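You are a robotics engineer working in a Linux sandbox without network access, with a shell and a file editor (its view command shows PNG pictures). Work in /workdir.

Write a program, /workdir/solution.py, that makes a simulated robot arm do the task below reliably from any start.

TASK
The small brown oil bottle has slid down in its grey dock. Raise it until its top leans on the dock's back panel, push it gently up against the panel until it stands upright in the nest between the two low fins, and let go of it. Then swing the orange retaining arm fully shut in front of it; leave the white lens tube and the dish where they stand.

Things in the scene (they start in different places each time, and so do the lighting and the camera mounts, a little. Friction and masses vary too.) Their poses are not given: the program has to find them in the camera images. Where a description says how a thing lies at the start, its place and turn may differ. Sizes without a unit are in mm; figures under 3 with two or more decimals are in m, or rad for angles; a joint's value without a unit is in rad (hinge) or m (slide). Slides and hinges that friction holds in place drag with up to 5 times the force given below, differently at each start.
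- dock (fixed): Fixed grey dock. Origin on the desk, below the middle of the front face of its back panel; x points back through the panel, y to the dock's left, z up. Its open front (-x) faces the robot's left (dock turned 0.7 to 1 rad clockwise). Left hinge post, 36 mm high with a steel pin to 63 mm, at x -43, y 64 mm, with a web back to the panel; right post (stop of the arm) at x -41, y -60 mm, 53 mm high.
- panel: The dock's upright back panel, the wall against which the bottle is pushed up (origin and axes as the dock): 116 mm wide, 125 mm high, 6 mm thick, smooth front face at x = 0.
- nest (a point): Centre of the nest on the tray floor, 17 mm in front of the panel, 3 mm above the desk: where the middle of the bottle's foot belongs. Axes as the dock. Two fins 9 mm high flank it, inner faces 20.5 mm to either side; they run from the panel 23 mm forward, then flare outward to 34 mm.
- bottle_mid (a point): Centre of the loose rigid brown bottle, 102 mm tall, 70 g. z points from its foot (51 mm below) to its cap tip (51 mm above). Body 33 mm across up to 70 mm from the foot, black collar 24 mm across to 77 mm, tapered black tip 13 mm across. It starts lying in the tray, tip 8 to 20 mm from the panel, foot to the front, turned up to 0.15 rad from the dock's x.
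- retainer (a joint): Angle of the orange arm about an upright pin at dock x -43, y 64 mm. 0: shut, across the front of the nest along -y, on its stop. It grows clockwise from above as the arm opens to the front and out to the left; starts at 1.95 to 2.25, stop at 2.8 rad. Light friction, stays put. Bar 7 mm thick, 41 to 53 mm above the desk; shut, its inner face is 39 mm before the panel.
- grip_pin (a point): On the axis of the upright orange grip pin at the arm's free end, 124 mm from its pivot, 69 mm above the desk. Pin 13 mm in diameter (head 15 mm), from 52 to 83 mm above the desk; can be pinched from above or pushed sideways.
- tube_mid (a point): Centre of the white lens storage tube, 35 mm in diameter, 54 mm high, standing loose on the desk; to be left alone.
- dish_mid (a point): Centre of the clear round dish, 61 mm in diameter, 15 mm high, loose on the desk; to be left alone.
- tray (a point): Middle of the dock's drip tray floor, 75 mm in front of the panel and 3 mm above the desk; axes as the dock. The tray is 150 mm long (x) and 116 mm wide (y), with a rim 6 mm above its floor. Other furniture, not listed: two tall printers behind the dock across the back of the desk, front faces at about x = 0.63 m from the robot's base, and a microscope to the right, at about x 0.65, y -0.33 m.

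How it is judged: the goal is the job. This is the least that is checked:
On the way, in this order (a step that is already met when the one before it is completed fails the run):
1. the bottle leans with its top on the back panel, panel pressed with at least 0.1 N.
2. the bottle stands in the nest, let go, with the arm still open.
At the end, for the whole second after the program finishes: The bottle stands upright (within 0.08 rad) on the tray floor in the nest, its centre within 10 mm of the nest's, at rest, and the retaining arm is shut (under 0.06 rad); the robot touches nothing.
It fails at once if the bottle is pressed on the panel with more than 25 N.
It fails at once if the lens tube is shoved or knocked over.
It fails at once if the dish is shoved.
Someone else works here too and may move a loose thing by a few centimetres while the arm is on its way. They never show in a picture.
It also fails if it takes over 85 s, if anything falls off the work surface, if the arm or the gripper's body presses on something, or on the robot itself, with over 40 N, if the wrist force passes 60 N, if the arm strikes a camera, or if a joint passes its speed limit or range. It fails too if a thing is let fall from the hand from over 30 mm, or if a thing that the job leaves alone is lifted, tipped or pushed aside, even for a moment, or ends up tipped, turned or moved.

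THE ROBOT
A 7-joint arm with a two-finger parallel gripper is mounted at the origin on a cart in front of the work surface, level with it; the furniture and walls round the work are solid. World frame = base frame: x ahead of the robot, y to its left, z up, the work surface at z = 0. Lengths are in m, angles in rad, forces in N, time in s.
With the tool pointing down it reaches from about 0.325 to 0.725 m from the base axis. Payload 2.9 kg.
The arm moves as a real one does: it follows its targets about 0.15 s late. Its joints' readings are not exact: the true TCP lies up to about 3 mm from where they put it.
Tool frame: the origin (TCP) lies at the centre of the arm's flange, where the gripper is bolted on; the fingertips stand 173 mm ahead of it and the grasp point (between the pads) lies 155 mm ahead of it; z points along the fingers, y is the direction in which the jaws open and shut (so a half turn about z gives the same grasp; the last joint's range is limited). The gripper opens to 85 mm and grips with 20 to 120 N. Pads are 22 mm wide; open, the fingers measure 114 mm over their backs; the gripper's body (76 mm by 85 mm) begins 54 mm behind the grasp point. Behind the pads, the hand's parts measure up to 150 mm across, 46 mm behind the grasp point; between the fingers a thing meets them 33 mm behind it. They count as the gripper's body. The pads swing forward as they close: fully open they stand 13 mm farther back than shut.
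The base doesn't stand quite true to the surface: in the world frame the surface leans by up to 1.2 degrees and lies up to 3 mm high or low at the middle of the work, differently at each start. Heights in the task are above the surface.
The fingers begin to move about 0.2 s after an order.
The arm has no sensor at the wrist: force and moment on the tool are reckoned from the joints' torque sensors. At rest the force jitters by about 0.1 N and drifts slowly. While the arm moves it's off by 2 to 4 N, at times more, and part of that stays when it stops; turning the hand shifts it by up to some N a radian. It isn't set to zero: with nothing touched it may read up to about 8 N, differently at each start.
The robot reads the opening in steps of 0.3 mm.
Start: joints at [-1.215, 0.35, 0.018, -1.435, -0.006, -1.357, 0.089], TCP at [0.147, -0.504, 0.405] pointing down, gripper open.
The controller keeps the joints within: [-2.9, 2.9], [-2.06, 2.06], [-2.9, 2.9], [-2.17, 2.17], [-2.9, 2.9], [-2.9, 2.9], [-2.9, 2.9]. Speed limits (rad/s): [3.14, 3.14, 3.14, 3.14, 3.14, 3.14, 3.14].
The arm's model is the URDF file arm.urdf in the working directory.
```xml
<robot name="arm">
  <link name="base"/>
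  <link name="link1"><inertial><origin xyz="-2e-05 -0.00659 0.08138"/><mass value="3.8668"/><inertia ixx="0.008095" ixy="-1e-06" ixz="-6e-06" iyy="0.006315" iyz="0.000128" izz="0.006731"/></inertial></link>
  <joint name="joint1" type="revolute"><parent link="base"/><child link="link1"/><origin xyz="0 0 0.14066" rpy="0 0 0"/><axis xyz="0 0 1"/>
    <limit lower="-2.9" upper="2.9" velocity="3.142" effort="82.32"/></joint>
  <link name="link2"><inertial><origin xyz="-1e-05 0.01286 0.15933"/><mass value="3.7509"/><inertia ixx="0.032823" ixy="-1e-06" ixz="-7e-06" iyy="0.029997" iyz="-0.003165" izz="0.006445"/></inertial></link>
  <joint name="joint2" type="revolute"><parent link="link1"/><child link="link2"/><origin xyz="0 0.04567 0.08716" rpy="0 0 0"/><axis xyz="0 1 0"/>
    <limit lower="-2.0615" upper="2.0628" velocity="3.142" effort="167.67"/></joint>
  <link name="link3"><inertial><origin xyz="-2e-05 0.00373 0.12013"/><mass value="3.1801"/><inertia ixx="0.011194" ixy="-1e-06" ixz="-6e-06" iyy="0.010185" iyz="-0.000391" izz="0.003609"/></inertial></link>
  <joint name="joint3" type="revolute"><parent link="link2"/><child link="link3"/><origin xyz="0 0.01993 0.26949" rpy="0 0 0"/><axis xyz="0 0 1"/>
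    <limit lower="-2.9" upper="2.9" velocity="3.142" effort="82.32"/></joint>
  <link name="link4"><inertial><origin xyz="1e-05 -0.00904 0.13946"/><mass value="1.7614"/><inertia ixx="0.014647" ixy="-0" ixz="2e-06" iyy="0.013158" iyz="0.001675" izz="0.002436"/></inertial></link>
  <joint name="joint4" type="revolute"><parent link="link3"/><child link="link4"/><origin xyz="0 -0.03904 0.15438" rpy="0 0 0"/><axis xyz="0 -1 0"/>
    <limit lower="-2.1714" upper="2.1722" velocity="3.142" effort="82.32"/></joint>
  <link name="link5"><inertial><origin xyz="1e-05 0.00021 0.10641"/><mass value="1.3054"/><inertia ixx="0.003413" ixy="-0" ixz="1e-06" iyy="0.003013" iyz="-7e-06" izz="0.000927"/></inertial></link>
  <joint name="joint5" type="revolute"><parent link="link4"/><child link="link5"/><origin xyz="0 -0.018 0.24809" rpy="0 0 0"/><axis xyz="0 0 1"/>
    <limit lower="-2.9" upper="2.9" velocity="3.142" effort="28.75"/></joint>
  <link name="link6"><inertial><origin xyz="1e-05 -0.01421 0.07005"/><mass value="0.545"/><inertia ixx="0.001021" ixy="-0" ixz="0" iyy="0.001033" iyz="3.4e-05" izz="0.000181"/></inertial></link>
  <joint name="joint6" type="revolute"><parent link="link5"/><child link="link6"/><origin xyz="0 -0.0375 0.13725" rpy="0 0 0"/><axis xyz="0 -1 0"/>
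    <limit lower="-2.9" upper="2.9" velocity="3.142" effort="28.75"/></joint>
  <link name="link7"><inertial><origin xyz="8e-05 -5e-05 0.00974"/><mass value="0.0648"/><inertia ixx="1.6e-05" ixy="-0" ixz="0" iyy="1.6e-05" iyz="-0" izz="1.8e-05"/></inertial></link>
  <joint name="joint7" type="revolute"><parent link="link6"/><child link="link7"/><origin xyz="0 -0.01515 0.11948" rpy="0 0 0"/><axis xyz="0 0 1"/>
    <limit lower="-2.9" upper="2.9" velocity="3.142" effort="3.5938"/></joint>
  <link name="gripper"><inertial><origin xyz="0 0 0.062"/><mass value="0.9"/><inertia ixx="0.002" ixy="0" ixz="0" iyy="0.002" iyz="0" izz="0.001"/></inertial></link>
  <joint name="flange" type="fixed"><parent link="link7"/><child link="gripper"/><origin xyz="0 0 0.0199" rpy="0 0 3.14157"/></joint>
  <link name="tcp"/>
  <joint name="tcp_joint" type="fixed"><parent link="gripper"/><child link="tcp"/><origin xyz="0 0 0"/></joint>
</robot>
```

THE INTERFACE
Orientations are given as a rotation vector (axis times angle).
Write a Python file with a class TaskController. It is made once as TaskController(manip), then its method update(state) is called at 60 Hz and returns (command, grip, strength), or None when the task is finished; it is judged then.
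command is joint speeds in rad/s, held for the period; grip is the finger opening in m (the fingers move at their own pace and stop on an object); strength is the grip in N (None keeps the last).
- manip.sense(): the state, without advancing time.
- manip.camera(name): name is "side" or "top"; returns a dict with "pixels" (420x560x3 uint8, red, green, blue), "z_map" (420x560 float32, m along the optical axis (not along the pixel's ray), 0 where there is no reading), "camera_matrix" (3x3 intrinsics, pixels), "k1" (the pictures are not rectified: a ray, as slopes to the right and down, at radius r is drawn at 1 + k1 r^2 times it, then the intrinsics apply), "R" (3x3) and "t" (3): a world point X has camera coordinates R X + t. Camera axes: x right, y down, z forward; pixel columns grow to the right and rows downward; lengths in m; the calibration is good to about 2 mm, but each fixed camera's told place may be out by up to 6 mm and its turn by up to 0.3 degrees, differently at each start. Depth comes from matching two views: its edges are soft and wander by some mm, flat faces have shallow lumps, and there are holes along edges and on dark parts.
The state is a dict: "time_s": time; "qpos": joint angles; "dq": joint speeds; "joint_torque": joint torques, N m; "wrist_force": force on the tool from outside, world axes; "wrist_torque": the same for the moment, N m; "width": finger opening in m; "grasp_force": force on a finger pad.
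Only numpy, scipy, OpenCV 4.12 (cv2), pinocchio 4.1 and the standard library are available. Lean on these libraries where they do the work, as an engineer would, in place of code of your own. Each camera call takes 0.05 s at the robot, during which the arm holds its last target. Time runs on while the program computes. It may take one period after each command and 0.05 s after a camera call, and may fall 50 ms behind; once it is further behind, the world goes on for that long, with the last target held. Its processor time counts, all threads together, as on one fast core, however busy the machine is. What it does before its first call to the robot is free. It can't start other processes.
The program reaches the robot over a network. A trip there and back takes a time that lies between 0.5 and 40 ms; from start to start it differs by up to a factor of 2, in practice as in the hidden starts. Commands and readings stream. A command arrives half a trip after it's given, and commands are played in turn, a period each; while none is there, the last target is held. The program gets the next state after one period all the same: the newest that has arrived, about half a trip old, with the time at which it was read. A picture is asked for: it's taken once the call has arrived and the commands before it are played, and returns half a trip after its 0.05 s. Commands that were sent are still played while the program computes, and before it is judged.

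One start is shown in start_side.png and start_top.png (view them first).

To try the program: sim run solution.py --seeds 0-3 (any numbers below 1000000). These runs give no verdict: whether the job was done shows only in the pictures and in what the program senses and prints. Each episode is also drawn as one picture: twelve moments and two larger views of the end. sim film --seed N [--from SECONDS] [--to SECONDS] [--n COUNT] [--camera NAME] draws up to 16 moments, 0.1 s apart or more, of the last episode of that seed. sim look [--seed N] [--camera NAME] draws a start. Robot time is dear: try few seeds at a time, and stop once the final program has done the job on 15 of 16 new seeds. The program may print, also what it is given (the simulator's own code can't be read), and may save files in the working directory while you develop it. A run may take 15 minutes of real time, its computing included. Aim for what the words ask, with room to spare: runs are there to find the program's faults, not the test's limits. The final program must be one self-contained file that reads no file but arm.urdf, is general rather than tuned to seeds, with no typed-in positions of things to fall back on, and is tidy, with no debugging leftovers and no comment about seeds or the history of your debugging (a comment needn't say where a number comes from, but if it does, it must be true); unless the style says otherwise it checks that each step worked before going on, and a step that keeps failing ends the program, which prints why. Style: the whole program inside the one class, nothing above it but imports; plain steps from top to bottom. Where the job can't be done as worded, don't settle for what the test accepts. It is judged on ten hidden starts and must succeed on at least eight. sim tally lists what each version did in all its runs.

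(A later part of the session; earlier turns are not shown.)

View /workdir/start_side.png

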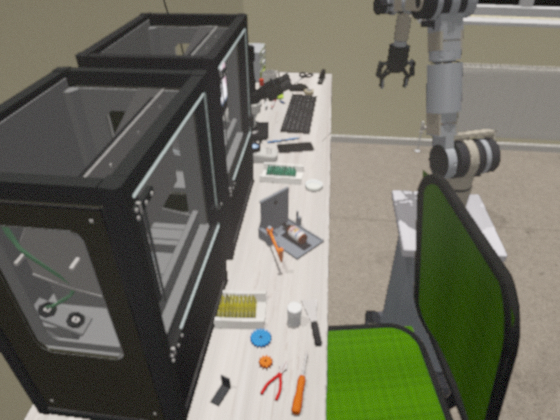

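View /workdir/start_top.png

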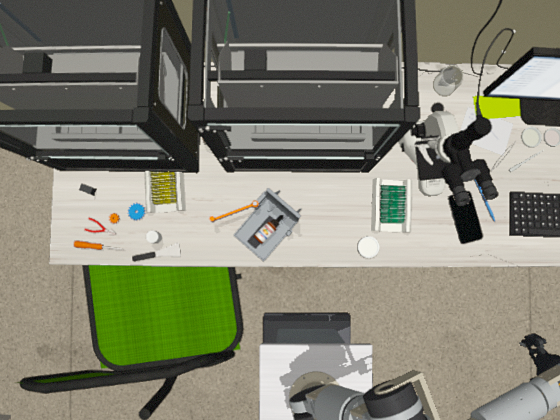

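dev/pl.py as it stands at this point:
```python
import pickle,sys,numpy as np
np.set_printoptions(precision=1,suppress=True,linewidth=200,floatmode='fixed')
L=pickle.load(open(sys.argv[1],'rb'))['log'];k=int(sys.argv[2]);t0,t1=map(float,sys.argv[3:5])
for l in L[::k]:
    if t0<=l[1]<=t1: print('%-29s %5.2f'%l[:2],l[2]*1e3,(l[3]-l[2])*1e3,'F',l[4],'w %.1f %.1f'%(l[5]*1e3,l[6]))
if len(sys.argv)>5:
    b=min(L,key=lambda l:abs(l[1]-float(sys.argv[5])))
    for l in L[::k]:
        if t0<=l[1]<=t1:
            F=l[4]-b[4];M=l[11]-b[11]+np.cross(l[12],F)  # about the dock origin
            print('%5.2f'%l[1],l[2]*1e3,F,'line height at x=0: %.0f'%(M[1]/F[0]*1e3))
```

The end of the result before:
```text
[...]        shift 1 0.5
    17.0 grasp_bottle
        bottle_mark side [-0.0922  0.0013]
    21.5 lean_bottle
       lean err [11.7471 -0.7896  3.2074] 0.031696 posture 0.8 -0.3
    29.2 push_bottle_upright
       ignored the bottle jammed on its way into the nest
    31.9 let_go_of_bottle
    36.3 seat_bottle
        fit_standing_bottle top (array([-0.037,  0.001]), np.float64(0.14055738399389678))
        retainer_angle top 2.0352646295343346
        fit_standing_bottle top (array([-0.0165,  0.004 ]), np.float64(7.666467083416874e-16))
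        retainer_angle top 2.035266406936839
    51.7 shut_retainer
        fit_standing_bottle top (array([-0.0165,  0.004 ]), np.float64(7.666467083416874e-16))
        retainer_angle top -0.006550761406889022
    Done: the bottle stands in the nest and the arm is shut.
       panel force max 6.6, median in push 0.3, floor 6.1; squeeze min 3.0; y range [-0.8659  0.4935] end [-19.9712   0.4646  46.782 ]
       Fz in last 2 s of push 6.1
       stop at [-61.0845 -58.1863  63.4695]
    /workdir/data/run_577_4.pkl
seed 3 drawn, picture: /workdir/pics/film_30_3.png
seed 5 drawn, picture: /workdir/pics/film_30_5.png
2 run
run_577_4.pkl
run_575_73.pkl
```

```bash
cd /workdir; python3 dev/pl.py data/run_577_4.pkl 9 23.8 32; python3 dev/pl.py data/run_575_73.pkl 10 24 35
```

```text
lean_bott/move/follow         23.88 [-54.8   2.1  43.7] [ 1.7 -2.1 -3.1] F [ 0.1  1.3 -0.8] w 31.1 21.8
lean_bott/touch/settle        24.02 [-53.3   2.1  44.3] [ 0.4 -2.1 -3.6] F [ 0.0  1.6 -0.3] w 31.1 21.8
lean_bott/touch/settle        24.18 [-53.1   1.4  43.0] [ 0.1 -1.4 -2.2] F [ 0.1  1.6 -0.8] w 31.1 21.8
lean_bott/touch/settle        24.32 [-52.8   0.4  41.6] [-0.1 -0.4 -0.9] F [-0.4  1.5 -0.5] w 31.1 21.8
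lean_bott/touch               24.48 [-52.9   0.3  40.9] [ 1.0 -0.3 -0.2] F [-0.1  1.6 -0.6] w 31.1 21.8
lean_bott/touch               24.62 [-53.1   0.6  40.6] [ 2.3 -0.6  0.2] F [-0.2  1.7 -0.5] w 31.1 21.8
lean_bott/touch               24.77 [-51.7  -0.1  40.5] [2.2 0.1 0.3] F [-0.0  1.4 -0.6] w 31.1 21.8
lean_bott/touch               24.93 [-50.0  -1.1  40.5] [1.7 1.1 0.3] F [-0.4  1.5 -0.9] w 31.1 21.8
lean_bott/touch               25.07 [-48.5  -2.0  40.5] [1.3 2.0 0.3] F [-0.4  2.0 -0.9] w 31.1 21.8
lean_bott/touch               25.23 [-47.4  -2.3  40.1] [1.4 2.3 0.7] F [-0.8  1.5 -1.1] w 31.1 21.8
lean_bott/touch               25.38 [-46.1  -1.1  40.4] [1.4 1.1 0.4] F [-0.3  1.7 -1.0] w 31.1 21.8
lean_bott/touch               25.52 [-44.9  -0.5  40.5] [1.4 0.5 0.3] F [-0.4  1.6 -1.1] w 31.1 21.8
lean_bott/touch               25.68 [-43.7  -0.3  40.5] [1.4 0.3 0.2] F [-0.3  1.4 -1.0] w 31.1 21.8
lean_bott/touch               25.82 [-42.6  -0.2  40.6] [1.4 0.2 0.2] F [-0.3  1.6 -0.9] w 31.1 21.8
lean_bott/touch               25.98 [-41.4  -0.1  40.6] [1.4 0.1 0.2] F [-0.1  1.7 -1.2] w 31.1 21.8
lean_bott/touch               26.12 [-40.2  -0.1  40.6] [1.4 0.1 0.2] F [-0.4  1.7 -1.1] w 31.1 21.8
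lean_bott/touch               26.27 [-39.3   0.0  40.4] [ 1.7 -0.0  0.4] F [-1.7  1.4 -1.1] w 31.1 21.9
lean_bott/touch               26.43 [-39.4   1.1  40.3] [ 3.0 -1.1  0.4] F [-0.9  1.3 -1.1] w 31.1 21.9
lean_bott/touch               26.57 [-39.3   2.1  40.4] [ 4.2 -2.1  0.4] F [-1.4  1.3 -1.2] w 31.1 21.9
lean_bott/touch/relax         26.73 [-38.6   2.3  39.8] [ 3.3 -2.3  0.9] F [-6.1  1.6 -1.5] w 31.1 22.2
lean_bott/wait                26.88 [-38.4   2.3  39.6] [ 2.9 -2.3  1.1] F [-6.6  1.7 -1.2] w 31.1 22.3
lean_bott/wait                27.02 [-38.4   2.3  39.6] [ 2.9 -2.3  1.1] F [-6.6  1.7 -1.3] w 31.1 22.3
lean_bott/wait                27.18 [-38.4   2.3  39.6] [ 2.9 -2.3  1.1] F [-5.8  1.8 -1.4] w 31.1 19.5
lean_bott/wait                27.32 [-38.4   2.2  39.6] [ 2.8 -2.2  1.1] F [-4.9  1.4 -2.8] w 31.4 11.8
lean_bott/wait                27.48 [-37.8   1.9  39.7] [ 2.3 -1.9  1.0] F [-3.8  1.7 -2.5] w 31.4 8.8
lean_bott/touch/settle        27.62 [-36.9   1.2  39.8] [ 1.4 -1.2  0.9] F [-2.3  1.8 -2.4] w 31.7 6.0
lean_bott/touch/settle        27.77 [-36.4   0.7  39.8] [ 0.8 -0.7  0.9] F [-1.2  1.4 -2.3] w 31.7 4.3
lean_bott/touch/settle        27.93 [-36.0   0.4  40.1] [ 0.4 -0.4  0.7] F [-0.6  1.1 -2.1] w 31.7 3.7
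lean_bott/touch/settle        28.07 [-35.9   0.3  40.1] [ 0.4 -0.3  0.6] F [-0.9  1.1 -2.1] w 31.7 3.7
lean_bott/touch               28.23 [-35.4  -0.1  40.5] [ 0.2  0.1 -0.8] F [-0.6  1.0 -2.0] w 31.7 3.5
lean_bott/touch               28.38 [-35.0  -0.5  40.2] [ 0.4  0.5 -1.7] F [-0.0  1.2 -1.7] w 31.7 3.4
lean_bott/touch               28.52 [-34.1  -1.0  39.2] [-0.1  1.0 -2.0] F [ 0.0  1.5 -1.5] w 31.7 3.1
lean_bott/touch               28.68 [-33.4  -1.1  38.2] [-0.3  1.1 -2.1] F [-0.6  1.0 -0.5] w 31.7 3.2
lean_bott/wait                28.82 [-32.8  -0.7  37.5] [-1.2  0.7 -0.7] F [-2.6  0.1  4.2] w 31.7 3.3
lean_bott/wait                28.98 [-32.8  -0.7  37.4] [-1.2  0.7 -0.6] F [-2.3 -0.4  4.6] w 31.7 3.6
lean_bott/wait                29.12 [-32.8  -0.7  37.4] [-1.2  0.7 -0.6] F [-2.3 -0.4  4.6] w 31.7 4.0
push_bott/push_bott/push_bott 29.27 [-32.8  -0.7  37.4] [-0.4  0.7  0.6] F [-2.2 -0.3  4.5] w 31.7 4.2
push_bott/push_bott/push_bott 29.43 [-32.7  -0.6  37.4] [-0.3  0.6  0.8] F [-4.1 -0.6  4.6] w 31.7 4.4
push_bott/push_bott/push_bott 29.57 [-32.7  -0.6  37.4] [-0.1  0.6  1.2] F [-4.4 -0.7  4.6] w 31.7 4.5
push_bott/push_bott/push_bott 29.73 [-32.6  -0.5  37.4] [0.1 0.5 1.8] F [-5.1 -0.7  4.5] w 31.7 4.6
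push_bott/push_bott/push_bott 29.88 [-32.6  -0.5  37.4] [0.5 0.5 2.5] F [-5.7 -0.4  4.5] w 31.7 4.6
push_bott/push_bott/push_bott 30.02 [-32.5  -0.4  37.3] [1.0 0.4 3.4] F [-6.7 -0.3  5.2] w 31.7 4.7
push_bott/push_bott/push_bott 30.18 [-32.2  -0.3  37.6] [1.3 0.3 4.1] F [-2.8  1.8 -0.0] w 31.7 4.3
push_bott/push_bott/push_bott 30.32 [-30.7  -0.9  39.5] [0.6 0.9 3.4] F [-0.1  1.7 -2.1] w 31.7 4.3
push_bott/push_bott/push_bott 30.48 [-29.8  -0.5  42.2] [0.6 0.5 1.9] F [ 0.1  1.5 -2.3] w 31.7 4.3
push_bott/push_bott/push_bott 30.62 [-29.0  -0.1  44.2] [0.7 0.1 0.3] F [-0.4  1.5 -2.5] w 31.7 4.4
push_bott/push_bott/push_bott 30.77 [-28.0  -0.0  45.2] [ 0.9  0.0 -0.4] F [-0.5  1.6 -2.2] w 31.7 4.5
push_bott/push_bott/push_bott 30.93 [-26.9  -0.2  45.6] [ 0.9  0.2 -0.7] F [-0.6  1.6 -1.9] w 31.7 4.5
push_bott/push_bott/push_bott 31.07 [-25.7  -0.6  45.8] [ 0.9  0.6 -0.8] F [-0.3  1.7 -1.8] w 31.7 4.5
push_bott/push_bott/push_bott 31.23 [-24.8  -0.7  45.9] [ 1.3  0.7 -0.7] F [-0.4  1.8 -1.8] w 31.7 4.6
push_bott/push_bott/push_bott 31.38 [-23.2  -0.6  46.4] [ 1.2  0.6 -1.2] F [-0.6  1.6 -2.0] w 31.7 4.6
push_bott/push_bott/push_bott 31.52 [-22.0  -0.1  46.5] [ 1.4  0.1 -1.3] F [-0.8  1.8 -2.0] w 31.7 4.6
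push_bott/push_bott/push_bott 31.68 [-20.6   0.3  46.7] [ 0.9 -0.3 -1.4] F [-0.6  1.3 -1.8] w 31.7 4.7
push_bott/push_bott/push_bott 31.82 [-20.0   0.5  46.8] [-0.7 -0.5 -1.5] F [-0.2  1.2 -1.3] w 31.7 4.7
let_go_of/move/follow         31.98 [-20.0   0.5  46.8] [-0.7 -0.5 -1.6] F [-0.2  1.4 -1.4] w 31.7 4.7
lean_bott/touch               24.11 [-52.6  -2.3  38.3] [1.1 2.3 0.4] F [ 0.8 -5.3 -4.7] w 31.1 21.8
lean_bott/touch               24.27 [-51.3  -2.6  38.1] [1.2 2.6 0.6] F [ 1.1 -5.7 -4.3] w 31.1 21.8
lean_bott/touch               24.44 [-50.0  -1.9  38.0] [1.2 1.9 0.7] F [ 0.5 -5.5 -4.8] w 31.1 21.8
lean_bott/touch               24.61 [-48.7  -1.0  38.3] [1.2 1.0 0.4] F [ 0.4 -5.6 -5.1] w 31.1 21.8
lean_bott/touch               24.77 [-47.4  -0.6  38.4] [1.2 0.6 0.3] F [ 0.6 -5.5 -5.1] w 31.1 21.8
lean_bott/touch               24.94 [-46.0  -0.5  38.4] [1.2 0.5 0.3] F [ 0.9 -5.4 -5.1] w 31.1 21.8
lean_bott/touch               25.11 [-45.0  -0.3  38.3] [1.4 0.3 0.4] F [ 1.1 -5.3 -5.2] w 31.1 21.8
lean_bott/touch/relax         25.27 [-44.3  -0.2  37.9] [1.6 0.2 0.8] F [-2.5 -6.4 -5.2] w 31.1 22.0
lean_bott/wait                25.44 [-44.2  -0.1  37.7] [0.7 0.1 1.0] F [-3.8 -6.4 -5.2] w 31.1 22.1
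lean_bott/wait                25.61 [-44.2  -0.1  37.7] [0.6 0.1 1.0] F [-3.9 -6.4 -5.1] w 31.1 22.1
lean_bott/wait                25.77 [-44.2  -0.1  37.7] [0.6 0.1 1.0] F [-3.7 -6.5 -5.1] w 31.4 15.4
lean_bott/wait                25.94 [-44.1   0.0  37.8] [ 0.6 -0.0  0.9] F [-3.1 -6.0 -5.8] w 31.4 10.3
lean_bott/wait                26.11 [-44.0   0.1  37.8] [ 0.5 -0.1  0.8] F [-2.0 -5.4 -6.0] w 31.4 6.7
lean_bott/touch/settle        26.27 [-43.8   0.3  38.1] [ 0.3 -0.3  0.6] F [-0.4 -5.5 -5.5] w 31.7 4.1
lean_bott/touch/settle        26.44 [-43.8   0.4  38.2] [ 0.3 -0.4  0.5] F [-0.0 -5.5 -5.5] w 31.7 3.3
lean_bott/touch/settle        26.61 [-43.8   0.4  38.2] [ 0.3 -0.4  0.5] F [-0.1 -5.4 -5.5] w 31.7 3.3
lean_bott/touch/settle        26.77 [-43.8   0.4  38.2] [ 0.3 -0.4  0.5] F [-0.1 -5.4 -5.5] w 31.7 3.3
lean_bott/touch               26.94 [-43.8   0.4  38.2] [ 0.6 -0.4 -0.4] F [-0.1 -5.4 -5.6] w 31.7 3.3
lean_bott/touch               27.11 [-43.1   0.2  38.4] [ 0.5 -0.2 -1.9] F [ 0.2 -4.6 -5.3] w 31.7 3.5
lean_bott/touch               27.27 [-42.1  -0.1  37.2] [ 0.0  0.1 -2.1] F [ 0.3 -5.2 -5.0] w 31.7 3.9
lean_bott/touch               27.44 [-41.6   0.1  35.6] [ 0.1 -0.1 -1.8] F [ 0.1 -5.2 -4.8] w 31.7 4.2
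lean_bott/touch/relax         27.61 [-41.3   0.3  34.4] [ 0.0 -0.3 -1.5] F [-3.2 -6.3  0.3] w 31.7 4.9
lean_bott/wait                27.77 [-41.1   0.4  34.2] [-0.4 -0.4 -0.5] F [-4.6 -7.1  2.1] w 31.7 5.1
lean_bott/wait                27.94 [-41.1   0.4  34.2] [-0.4 -0.4 -0.5] F [-4.5 -7.1  1.9] w 31.7 5.1
push_bott/push_bott/push_bott 28.11 [-41.1   0.4  34.2] [-0.2 -0.4  0.3] F [-4.5 -7.0  2.0] w 31.7 5.1
push_bott/push_bott/push_bott 28.27 [-41.1   0.4  34.2] [-0.0 -0.4  0.5] F [-4.5 -6.9  2.0] w 31.7 5.1
push_bott/push_bott/push_bott 28.44 [-41.1   0.4  34.2] [ 0.3 -0.4  1.0] F [-4.5 -7.1  2.0] w 31.7 5.1
push_bott/push_bott/push_bott 28.61 [-41.1   0.4  34.2] [ 0.7 -0.4  1.8] F [-6.0 -7.0  2.8] w 31.7 5.3
push_bott/push_bott/push_bott 28.77 [-41.0   0.4  34.2] [ 1.2 -0.4  2.7] F [-6.4 -6.8  2.4] w 31.7 5.3
push_bott/push_bott/push_bott 28.94 [-40.9   0.4  34.2] [ 1.8 -0.4  3.9] F [-7.3 -5.2 -0.0] w 31.7 5.3
push_bott/push_bott/push_bott 29.11 [-39.8  -0.4  34.7] [1.7 0.4 4.7] F [-3.0 -4.4 -3.9] w 31.7 4.3
push_bott/push_bott/push_bott 29.27 [-37.3  -2.2  37.5] [0.3 2.2 3.4] F [-0.2 -4.5 -5.0] w 31.7 3.8
push_bott/push_bott/push_bott 29.44 [-36.0  -1.4  40.8] [0.2 1.4 1.0] F [-0.4 -5.1 -5.2] w 31.7 3.8
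push_bott/push_bott/push_bott 29.61 [-34.9  -0.9  42.4] [ 0.5  0.9 -0.3] F [-0.5 -5.4 -5.2] w 31.7 3.9
push_bott/push_bott/push_bott 29.77 [-33.7  -0.7  43.1] [ 0.8  0.7 -0.7] F [-0.8 -5.8 -4.9] w 31.7 3.9
push_bott/push_bott/push_bott 29.94 [-32.2  -0.8  43.6] [ 0.9  0.8 -0.8] F [-0.7 -5.9 -4.5] w 31.7 3.9
push_bott/push_bott/push_bott 30.11 [-30.4  -1.1  44.0] [ 1.0  1.1 -1.1] F [-0.8 -5.4 -4.4] w 31.7 3.9
push_bott/push_bott/push_bott 30.27 [-28.7  -0.9  44.3] [ 1.2  0.9 -1.2] F [-0.6 -5.3 -4.4] w 31.7 4.0
push_bott/push_bott/push_bott 30.44 [-27.3  -0.2  44.4] [ 1.8  0.2 -1.1] F [-0.4 -4.8 -4.4] w 31.7 4.1
push_bott/push_bott/push_bott 30.61 [-25.6   0.3  44.6] [ 2.3 -0.3 -1.3] F [-0.3 -4.5 -4.3] w 31.7 4.3
push_bott/push_bott/push_bott 30.77 [-23.7   0.6  44.9] [ 2.5 -0.6 -1.7] F [-0.7 -4.4 -4.7] w 31.7 4.4
push_bott/push_bott/push_bott 30.94 [-21.6   0.4  44.2] [ 2.6 -0.4 -1.1] F [-0.5 -4.0 -5.3] w 31.7 4.6
push_bott/push_bott/push_bott 31.11 [-19.4  -0.0  43.2] [ 2.3  0.0 -0.3] F [-0.8 -4.1 -5.1] w 31.7 4.6
push_bott/push_bott/push_bott 31.27 [-17.7   0.0  42.7] [ 1.4 -0.0 -0.1] F [-1.8 -4.5 -4.9] w 31.7 4.8
push_bott/push_bott/push_bott 31.44 [-16.7   0.1  42.4] [ 1.2 -0.1 -0.1] F [-1.7 -4.2 -5.0] w 31.7 4.9
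push_bott/push_bott/push_bott 31.61 [-15.7   0.1  42.2] [ 1.1 -0.1 -0.2] F [-1.6 -4.4 -5.1] w 31.7 4.9
push_bott/push_bott/push_bott 31.77 [-15.0   0.2  41.8] [ 1.1 -0.2 -0.2] F [-2.8 -4.9 -4.7] w 31.7 5.1
push_bott/push_bott/push_bott 31.94 [-14.6   0.4  41.4] [ 1.4 -0.4 -0.2] F [-4.7 -5.2 -3.7] w 31.7 5.4
push_bott/push_bott/push_bott 32.11 [-14.0   0.4  40.9] [ 1.5 -0.4 -0.0] F [-5.1 -5.4 -3.9] w 31.7 5.5
push_bott/push_bott/push_bott 32.27 [-13.4   0.4  40.5] [ 1.6 -0.4  0.1] F [-5.6 -5.4 -4.0] w 31.7 5.7
push_bott/push_bott/push_bott 32.44 [-12.9   0.4  40.1] [ 1.6 -0.4  0.2] F [-5.9 -5.7 -3.9] w 31.7 5.8
push_bott/push_bott/push_bott 32.61 [-12.4   0.4  39.7] [ 1.5 -0.4  0.3] F [-5.9 -5.7 -4.2] w 31.7 5.3
push_bott/push_bott/push_bott 32.77 [-12.0   0.3  39.4] [ 1.3 -0.3  0.4] F [-5.8 -5.7 -4.7] w 31.7 4.7
push_bott/push_bott/push_bott 32.94 [-11.6   0.3  39.2] [ 1.2 -0.3  0.5] F [-5.5 -5.6 -5.2] w 31.7 4.3
push_bott/push_bott/push_bott 33.11 [-11.4   0.3  39.1] [ 1.0 -0.3  0.6] F [-5.7 -5.6 -5.1] w 31.7 4.3
let_go_of/move/follow         33.27 [-11.4   0.3  39.0] [ 1.0 -0.3  0.6] F [-5.7 -5.6 -5.0] w 31.7 4.3
let_go_of/move/follow         33.44 [-11.4   0.3  39.0] [ 0.8 -0.3  0.2] F [-5.6 -5.5 -4.9] w 31.7 4.3
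let_go_of/move/follow         33.61 [-11.2   0.3  38.8] [ 0.2 -0.3 -0.7] F [-4.1 -5.7 -4.1] w 31.7 4.3
let_go_of/move/follow         33.77 [-11.0   0.7  38.1] [-0.4 -0.7 -1.4] F [-2.6 -5.3 -3.4] w 31.7 4.3
let_go_of/move/follow         33.94 [-11.0   1.0  37.1] [-0.9 -1.0 -1.7] F [-2.4 -4.8 -3.2] w 31.7 4.3
let_go_of/move/follow         34.11 [-10.9   1.4  36.7] [-1.4 -1.4 -2.3] F [-5.9 -5.6  3.9] w 31.7 5.4
let_go_of/wait                34.27 [-10.6   1.4  36.3] [-1.8 -1.4 -2.2] F [-4.3 -5.7  4.8] w 31.7 5.3
let_go_of/wait                34.44 [-10.5   1.4  36.1] [-1.9 -1.4 -2.1] F [-4.3 -5.7  5.3] w 31.7 5.4
let_go_of/open_fing           34.61 [-10.5   1.4  36.1] [-1.9 -1.4 -2.1] F [-4.0 -5.5  5.0] w 31.7 5.0
let_go_of/open_fing           34.77 [-10.5   1.4  36.1] [-2.0 -1.4 -2.0] F [-3.5 -5.2  4.5] w 31.7 4.5
let_go_of/leave_nes/move      34.94 [-10.6   1.6  35.2] [-2.0 -1.6 -0.9] F [ 1.4 -3.9 -3.3] w 49.0 0.0
```

```bash
cd /workdir; sed -n 1,420p solution.py
```

```text
from collections import deque

import cv2
import numpy as np
import pinocchio as pin
from scipy import ndimage, optimize
from scipy.spatial.transform import Rotation


class TaskController:
    """Stands the oil bottle up in its dock and shuts the retaining arm.

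    The cameras give the layout; three touches on the panel tie it to the arm's
    own readings. Each step is a generator that yields one joint-speed command
    per period. Unless marked "world", places are in the dock's frame, and the
    hand's place is the middle of its shut fingertips. Units: m, rad, N, s.
    """

    # Robot
    DT = 1 / 60
    LAG = 0.17
    START = np.array([-1.215, 0.35, 0.018, -1.435, -0.006, -1.357, 0.089])
    JOINT_SPEED = 2.5
    FINGERTIP = pin.SE3(np.eye(3), np.array([0, 0, 0.173]))
    PAD_HALF = 0.011
    STRENGTH = 20.0
    TOUCH_SPEED = 0.012
    FORCE_LIMIT = 30.0

    # Scene
    PANEL_HALF, PANEL_TOP = 0.058, 0.125
    TRAY_LENGTH, FLOOR, RIM = 0.150, 0.003, 0.009
    NEST = np.array([-0.017, 0.0])
    RADIUS, TIP_RADIUS, BODY, LENGTH = 0.0165, 0.0065, 0.070, 0.102
    HINGE = np.array([-0.043, 0.064])
    ARM_LENGTH, BAR_TOP, PIN_RADIUS = 0.124, 0.053, 0.0075
    PRINTER_FRONT = 0.63  # world x

    # Plan
    GRASP_HEIGHT = 0.036  # from the bottle's foot to the middle of the pads
    GRASP_DEPTH = 0.008  # how far the fingertips reach past the bottle's axis
    TOUCH_PITCH = 0.35
    POSTURES = ((0.8, 0.0), (0.8, -0.3), (0.8, -0.55), (0.7, -0.55), (0.62, -0.7), (0.52, -0.85))
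    FOOT_LIFT = 0.005  # of the bottle's foot above the floor during the push
    LIGHT_SQUEEZE = 4.5  # carries the bottle, yet lets the panel turn it
    BEHIND = -0.028  # where the fingers come down, along the grip pin's way
    TRIES = 3

    def __init__(self, manip):
        self.manip = manip
        self.model = pin.buildModelFromUrdf("arm.urdf")
        self.data = self.model.createData()
        self.tcp = self.model.getFrameId("tcp")
        self.grip = 0.0
        self.squeeze = None  # pad force to hold by adjusting the opening, if any
        self.steps = self.job()

    def update(self, state):
        self.state = state
        try:
            return next(self.steps), self.grip, self.STRENGTH
        except StopIteration:
            print("Done: the bottle stands in the nest and the arm is shut.")
        except RuntimeError as reason:
            print(f"Stopped at {state['time_s']:.1f} s: {reason}.")
        return None

    # ------------------------------------------------------------------ the job

    def job(self):
        self.start_servo()
        self.find_dock()
        self.find_bottle()
        self.choose_posture()
        yield from self.go_to_dock()
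        yield from self.touch_panel()
        yield from self.grasp_bottle()
        yield from self.lean_bottle()
        yield from self.push_bottle_upright()
        yield from self.let_go_of_bottle()
        yield from self.seat_bottle()
        yield from self.shut_retainer()

    def find_dock(self):
        """Locate the dock in each camera, starting from the orange arm's hinge."""
        self.views = {name: self.look(name) for name in ("top", "side")}
        self.seen_dock = {}
        desks = {name: self.fit_desk(view) for name, view in self.views.items()}
        yaw = -0.85  # middle of the range the dock may be turned
        hinge = self.find_hinge(self.views["top"], desks["top"])
        guess = np.r_[hinge - self.turn(yaw)[:2, :2] @ self.HINGE, yaw]
        for name, view in self.views.items():
            guess = self.fit_tray(view, desks[name], guess)
            self.seen_dock[name] = self.frame_on_desk(desks[name], *guess)
        top, side = self.seen_dock["top"], self.seen_dock["side"]
        if np.linalg.norm(top.translation - side.translation) > 0.04:
            raise RuntimeError("the cameras disagree on where the dock is")
        self.dock = pin.SE3(top.rotation, (top.translation + side.translation) / 2)
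        self.retainer = self.retainer_angle(self.views["top"])

    def find_bottle(self):
        """Note the lying bottle's foot and heading, and how the side camera sees it."""
        self.foot, self.heading = self.fit_lying_bottle(self.views["top"])
        self.side_mark = self.bottle_mark(self.views["side"])

    def choose_posture(self):
        """Pick the hand's pitch for the push and the elbow's swivel. Near the robot the
        elbow cannot bend enough, so it swivels outward and the hand stays steeper."""
        for self.pitch, self.swivel in self.POSTURES:
            self.slope = max(self.pitch, 0.7)  # of the leaning bottle
            leaning = self.pose(self.holding(self.slope) - [0.01, 0, 0], pitch=self.pitch)
            if self.solve(leaning, self.facing_dock(), 200)[3] > -2.10:
                return
        raise RuntimeError("the dock is too close to the robot")

    def go_to_dock(self):
        """Swing over to the panel, drawing the hand in to clear the microscope."""
        start = self.q.copy()
        above = self.pose([-0.035, -0.04, self.PANEL_TOP + 0.05], pitch=self.TOUCH_PITCH)
        goal = self.solve(above, self.facing_dock(), 200)
        tuck = np.array([0, -0.2, 0, -0.2, 0, 0, 0])
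        for u in self.ramp(3.0):
            yield self.drive(start + u * (goal - start) + np.sin(np.pi * u) * tuck)

    def touch_panel(self):
        """Correct the dock's place by touching the panel's face, top and right edge."""
        pitch, top = self.TOUCH_PITCH, self.PANEL_TOP
        forward, down = self.PAD_HALF * np.cos(pitch), self.PAD_HALF * np.sin(pitch)  # tip corners
        yield from self.move(self.pose([-forward - 0.018, -0.04, top - 0.022], pitch=pitch), 1.1)
        contact = yield from self.touch([1, 0, 0], 0.04, "the panel's face")
        self.shift_dock(0, contact[0] + forward)
        yield from self.move(self.pose([-forward - 0.010, -0.04, top - 0.020], pitch=pitch), 0.4)

        yield from self.move(self.pose([-forward - 0.008, -0.04, top + 0.022], pitch=pitch), 0.7)
        yield from self.move(self.pose([forward, -0.04, top + down + 0.016], pitch=pitch), 0.7)
        contact = yield from self.touch([0, 0, -1], 0.035, "the panel's top")
        self.shift_dock(2, contact[2] - down - top)
        yield from self.move(self.pose([forward, -0.04, top + 0.022], pitch=pitch), 0.5)

        edge = -self.PANEL_HALF - self.PAD_HALF
        sideways = dict(pitch=pitch, spin=np.pi / 2)
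        yield from self.move(self.pose([0.002, edge - 0.018, top + 0.018], **sideways), 1.3)
        yield from self.move(self.pose([0.005, edge - 0.018, top - 0.014], **sideways), 0.7)
        contact = yield from self.touch([0, 1, 0], 0.04, "the panel's edge")
        self.shift_dock(1, contact[1] - edge)
        yield from self.move(self.pose([0.003, edge - 0.010, top - 0.010], **sideways), 0.4)
        yield from self.move(self.pose([-0.035, edge - 0.005, top + 0.010], **sideways), 0.6)

    def grasp_bottle(self):
        """Pinch the lying bottle from above, looking again if it has been moved."""
        for _ in range(self.TRIES):
            along = np.array([np.cos(self.heading), np.sin(self.heading)])
            spot = self.foot + self.GRASP_HEIGHT * along
            height = self.FLOOR + self.RADIUS
            on_axis = self.pose([*spot, height], self.heading, self.pitch - self.slope)
            grasp = self.nudge(on_axis, [0, 0, self.GRASP_DEPTH])
            above = self.pose([spot[0] - 0.005, spot[1], 0.09], self.heading)
            self.grip = 0.052
            yield from self.move(above, 1.7)
            yield from self.settle()
            if np.linalg.norm(self.bottle_mark(self.look("side")) - self.side_mark) < 0.008:
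                if not (yield from self.move(grasp, 1.6, guard=7.0)):
                    yield from self.settle()
                    yield from self.close_fingers()
                    if abs(self.state["width"] - 2 * self.RADIUS) < 0.003:
                        return
                    yield from self.open_fingers(0.052)
                yield from self.move(above, 1.0)
            yield from self.stand_back()
            self.views = {name: self.look(name) for name in ("top", "side")}
            self.find_bottle()
            yield from self.move(self.pose([-0.08, 0, 0.17]), 1.3)
        raise RuntimeError("could not get hold of the bottle")

    def lean_bottle(self):
        """Raise the top, bring it against the panel, ease the squeeze, set the foot down."""
        lifted = self.pose(self.place(self.q) + [-0.003, 0, 0.012], self.heading, self.pitch - self.slope)
        yield from self.move(lifted, 0.5)
        yield from self.move(self.pose(self.holding(self.slope) + [-0.008, 0, 0.006], pitch=self.pitch), 2.0)
        yield from self.touch([1, 0, 0], 0.025, "the panel with the bottle's top", 2.3, 0.008)
        self.grip, self.squeeze = self.state["width"], self.LIGHT_SQUEEZE
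        yield from self.wait(0.8)
        self.leaning = yield from self.touch([0, 0, -1], 0.018, "the floor with the bottle's foot",
                                             3.0, 0.008, drift=[0.4, 0, 0])
        yield from self.wait(0.4)
        self.check_bottle_held()

    def push_bottle_upright(self):
        """Push the bottle in, its foot just clear of the floor:
        its top rides up the panel, which turns it upright between the pads."""
        offset = self.leaning - self.holding(self.slope)
        end = -self.PAD_HALF * np.cos(self.pitch) - 0.002
        extra = end - self.holding(np.pi / 2)[0]

        def path(u):
            point = self.holding(self.slope + u * (np.pi / 2 - self.slope))
            point += [(1 - u) * offset[0] + u * extra, 0, offset[2] + self.FOOT_LIFT * min(1, 6 * u)]
            return self.pose(point, pitch=self.pitch)

        rest = self.state["wrist_force"]
        yield from self.follow(
            path, 5.0, lambda: (rest - self.state["wrist_force"]) @ self.dock.rotation[:, 0] > 12.0)
        yield from self.wait(0.2)
        self.check_bottle_held()
        if self.place()[0] < end - 0.008:
            raise RuntimeError("the bottle jammed on its way into the nest")

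    def let_go_of_bottle(self):
        """Set the foot down, open the fingers and back away."""
        down = self.place() * [1, 0, 1] - [0.001, 0, self.FOOT_LIFT]
        yield from self.move(self.pose(down, pitch=self.pitch), 1.0, free=False)
        yield from self.wait(0.3)
        yield from self.open_fingers(0.049)
        yield from self.leave_nest()

    def seat_bottle(self):
        """See that the bottle stands in the nest; push it home low down if it stands short."""
        for _ in range(self.TRIES):
            yield from self.inspect_dock()
            if np.linalg.norm(self.standing - self.NEST) < 0.005:
                self.swivel = 0.0
                return
            self.grip = 0.014
            front = self.standing[0] - self.RADIUS - self.PAD_HALF - 0.003
            yield from self.move(self.pose([-0.08, 0, 0.16]), 1.3)
            yield from self.move(self.pose([front - 0.015, 0, 0.05], pitch=self.pitch), 1.6)
            yield from self.move(self.pose([front, 0, 0.02], pitch=self.pitch), 0.8, guard=7.0)
            yield from self.touch([1, 0, 0], 0.045, "the bottle meet the panel", 3.0)
            yield from self.move(self.pose([front, 0, 0.022], pitch=self.pitch), 0.5)
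            yield from self.leave_nest()
        raise RuntimeError("the bottle will not go fully into the nest")

    def shut_retainer(self):
        """Push the grip pin round to the stop and see that the arm is shut."""
        for _ in range(self.TRIES):
            yield from self.move(self.pose([-0.10, 0, 0.17], -self.retainer, spin=0.0), 1.5)
            if (yield from self.draw_pin_from_printer()):
                yield from self.push_pin_to_stop()
            yield from self.inspect_dock()
            if np.linalg.norm(self.standing - self.NEST) > 0.008:
                raise RuntimeError("the bottle has been knocked out of the nest")
            if self.retainer < 0.04:
                return
        raise RuntimeError(f"the retaining arm stays {self.retainer:.2f} rad open")

    def draw_pin_from_printer(self):
        """If the printer leaves the hand no room behind the pin, pinch the pin's head
        with the corners of the slanted fingers and draw it out. True if there is room."""
        angle = self.retainer
        roomy = next(a for a in np.arange(angle, -0.3, -0.02)
                     if self.pin_pose(a, self.BEHIND).translation[0] < self.PRINTER_FRONT - 0.065)
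        if roomy == angle:
            return True
        tilt = 0.45
        ahead = self.PAD_HALF * np.cos(tilt) - 0.009
        slanted = dict(height=0.0795 - self.PAD_HALF * np.sin(tilt), pitch=-tilt)
        self.grip = 0.032
        yield from self.move(self.pin_pose(angle, 0.03, 0.11, -tilt), 1.3)
        yield from self.move(self.pin_pose(angle, ahead + 0.010, **slanted), 0.8)
        yield from self.settle()
        yield from self.move(self.pin_pose(angle, ahead, **slanted), 0.9, guard=4.0)
        yield from self.wait(self.LAG)
        yield from self.close_fingers()
        held = 0.010 < self.state["width"] < 0.018
        if held:
            yield from self.follow(
                lambda u: self.pin_pose(angle + u * (roomy - angle), ahead, **slanted),
                0.5 + 1.4 * (angle - roomy), free=False)
            yield from self.wait(self.LAG)
            self.retainer = roomy
        yield from self.open_fingers(0.030)
        yield from self.move(self.pin_pose(self.retainer, 0.015, 0.105, -tilt), 0.6)
        return held

    def push_pin_to_stop(self):
        """Come down behind the pin and push it round in the notch between the fingers."""
        start, near = self.retainer, min(self.retainer, 0.08)
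        contact = -self.PAD_HALF - self.PIN_RADIUS
        self.grip = 0.005
        yield from self.move(self.pin_pose(start, self.BEHIND, 0.105), 1.2)
        if not (yield from self.move(self.pin_pose(start, self.BEHIND), 0.9, guard=7.0)):
            yield from self.follow(
                lambda u: self.pin_pose(start + u * (near - start), contact + (1 - u) * (self.BEHIND - contact)),
                0.5 + 1.4 * start, lambda: np.linalg.norm(self.force_change()) > 12.0)
            yield from self.touch([1, 0, 0], 0.025, "the retaining arm's stop")
        hand = self.hand(self.q)
        yield from self.move(self.nudge(hand, [0.006, 0, 0]), 0.3)
        yield from self.move(self.nudge(hand, [0.012, 0, -0.07]), 0.7)

    def leave_nest(self):
        back = self.place(self.q) + [-0.04, 0, 0.055]
        yield from self.move(self.pose(back, pitch=self.pitch), 1.2)
        yield from self.move(self.pose([-0.08, 0, 0.15]), 1.5)

    def stand_back(self):
        """Lift the hand and take it to the dock's right, out of both cameras' way."""
        goal = self.hand(self.q)
        goal.translation = self.dock.act(np.array([-0.07, -0.04, 0.18]))
        yield from self.move(goal, 0.8)
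        bearing = np.arctan2(self.dock.translation[1] - 0.18, 0.45)
        goal.translation = np.array([0.45 * np.cos(bearing), 0.45 * np.sin(bearing), 0.19])
        yield from self.move(goal, 1.1)
        yield from self.wait(2 * self.LAG)

    # ------------------------------------------------------------------- checks

    def check_bottle_held(self):
        if self.state["grasp_force"] < 0.5:
            raise RuntimeError("the bottle slipped out of the fingers")

    def inspect_dock(self):
        """Check that the bottle is upright; note where it stands, and the retaining arm's angle."""
        yield from self.stand_back()
        view = self.look("top")
        self.standing, tilt = self.fit_standing_bottle(view)
        if tilt > 0.15:
            raise RuntimeError("the bottle does not stand upright")
        self.retainer = self.retainer_angle(view)

    # ----------------------------------------------------------------- geometry

    @staticmethod
    def turn(yaw):
        return Rotation.from_euler("z", yaw).as_matrix()

    @staticmethod
    def nudge(frame, offset):
        return frame * pin.SE3(np.eye(3), np.array(offset, float))

    def pose(self, point, yaw=0.0, pitch=0.0, spin=np.pi):
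        """World pose of the hand. With no turn it points down, jaws along the dock's y;
        pitch swings the fingers towards the heading yaw, spin turns them about themselves."""
        rotation = Rotation.from_euler("ZYZ", [yaw, np.pi - pitch, spin]).as_matrix()
        return self.dock * pin.SE3(rotation, np.array(point, float))

    def pin_pose(self, angle, ahead=0.0, height=0.064, pitch=0.0):
        """Hand at the grip pin, jaws along the bar, `ahead` of it in the shutting direction."""
        point = self.HINGE + self.turn(-angle)[:2, :2] @ [ahead, -self.ARM_LENGTH]
        return self.pose([*point, height], -angle, pitch, spin=0.0)

    def holding(self, slope):
        """Hand's place when the held bottle touches floor and panel at this slope."""
        sin, cos = np.sin(slope), np.cos(slope)
        gap = max((self.LENGTH - self.GRASP_HEIGHT) * cos + self.TIP_RADIUS * sin,
                  (self.BODY - self.GRASP_HEIGHT) * cos + self.RADIUS * sin)
        axis = np.array([-gap, 0, self.FLOOR + self.GRASP_HEIGHT * sin + self.RADIUS * cos])
        return axis + self.GRASP_DEPTH * np.array([np.sin(self.pitch), 0, -np.cos(self.pitch)])

    def shift_dock(self, axis, amount):
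        if abs(amount) > 0.018:
            raise RuntimeError("the panel is not where the cameras saw it")
        self.dock = self.nudge(self.dock, amount * np.eye(3)[axis])

    def hand(self, q):
        pin.framesForwardKinematics(self.model, self.data, q)
        return self.data.oMf[self.tcp] * self.FINGERTIP

    def place(self, q=None):
        """Hand's place at the joint angles q, by default the measured ones."""
        return self.dock.actInv(self.hand(self.state["qpos"] if q is None else q).translation)

    def facing_dock(self):
        """The start posture turned to the dock: a first guess for `solve`."""
        return np.r_[np.arctan2(*self.dock.translation[1::-1]), self.START[1:6], 1.5]

    def solve(self, goal, q, rounds=2):
        """Damped least-squares inverse kinematics; joint 3 creeps to the chosen swivel."""
        flange = goal * self.FINGERTIP.inverse()
        for _ in range(rounds):
            jacobian = pin.computeFrameJacobian(self.model, self.data, q, self.tcp)
            pin.framesForwardKinematics(self.model, self.data, q)
            error = pin.log6(self.data.oMf[self.tcp].actInv(flange)).vector
            creep = np.clip(0.05 * (self.swivel - q[2]), -0.005, 0.005)
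            step = np.linalg.lstsq(np.vstack([jacobian, 0.02 * np.eye(7)[2], 0.003 * np.eye(7)]),
                                   np.r_[error, 0.02 * creep, np.zeros(7)], rcond=None)[0]
            q = q + step / max(1, np.abs(step).max() / 0.2)
        return q

    # ------------------------------------------------------------------- motion

    def start_servo(self):
        self.q = self.START.copy()  # where the joints should be
        self.target = self.q.copy()  # what the robot has been told
        self.trim = np.zeros(7)
        ticks = round(self.LAG / self.DT)
        self.past = deque([self.q] * ticks, ticks)
        self.forces = deque([self.state["wrist_force"]], round(0.5 / self.DT))

    def drive(self, q, free=True):
        """Joint speeds that lead to q. The joints settle a little off their targets, so
        that offset is trimmed out while the hand moves slowly and touches nothing."""
        self.forces.append(self.state["wrist_force"])
        if np.linalg.norm(self.force_change()) > self.FORCE_LIMIT:
            raise RuntimeError("the hand ran into something")
        if np.any(np.abs(q) > self.model.upperPositionLimit - 0.02):
            raise RuntimeError("a joint has run out of range")
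        if free:
            pace = np.abs(q - self.past[0]).max() / self.LAG
            gain = 0.5 / (1 + (pace / 0.1) ** 2)
            self.trim += gain * self.DT * (self.past[0] - self.state["qpos"])
            self.trim = np.clip(self.trim, -0.01, 0.01)
        if self.squeeze:
            excess = np.clip(self.state["grasp_force"] - self.squeeze, -7, 7)
            self.grip += 1e-4 * excess * self.DT
        self.q = q
        self.past.append(q)
        speed = (q + self.trim - self.target) / self.DT
        speed /= max(1, np.abs(speed).max() / self.JOINT_SPEED)
        self.target = self.target + speed * self.DT
        return speed

    def force_change(self):
        """Change of the force on the hand over the last half second, in dock axes."""
        forces = np.array(self.forces)
        return (forces[-2:].mean(0) - forces[:8].mean(0)) @ self.dock.rotation

    def ramp(self, duration):
        u = np.linspace(0, 1, round(duration / self.DT) + 1)[1:]
        return u * u * (3 - 2 * u)
```

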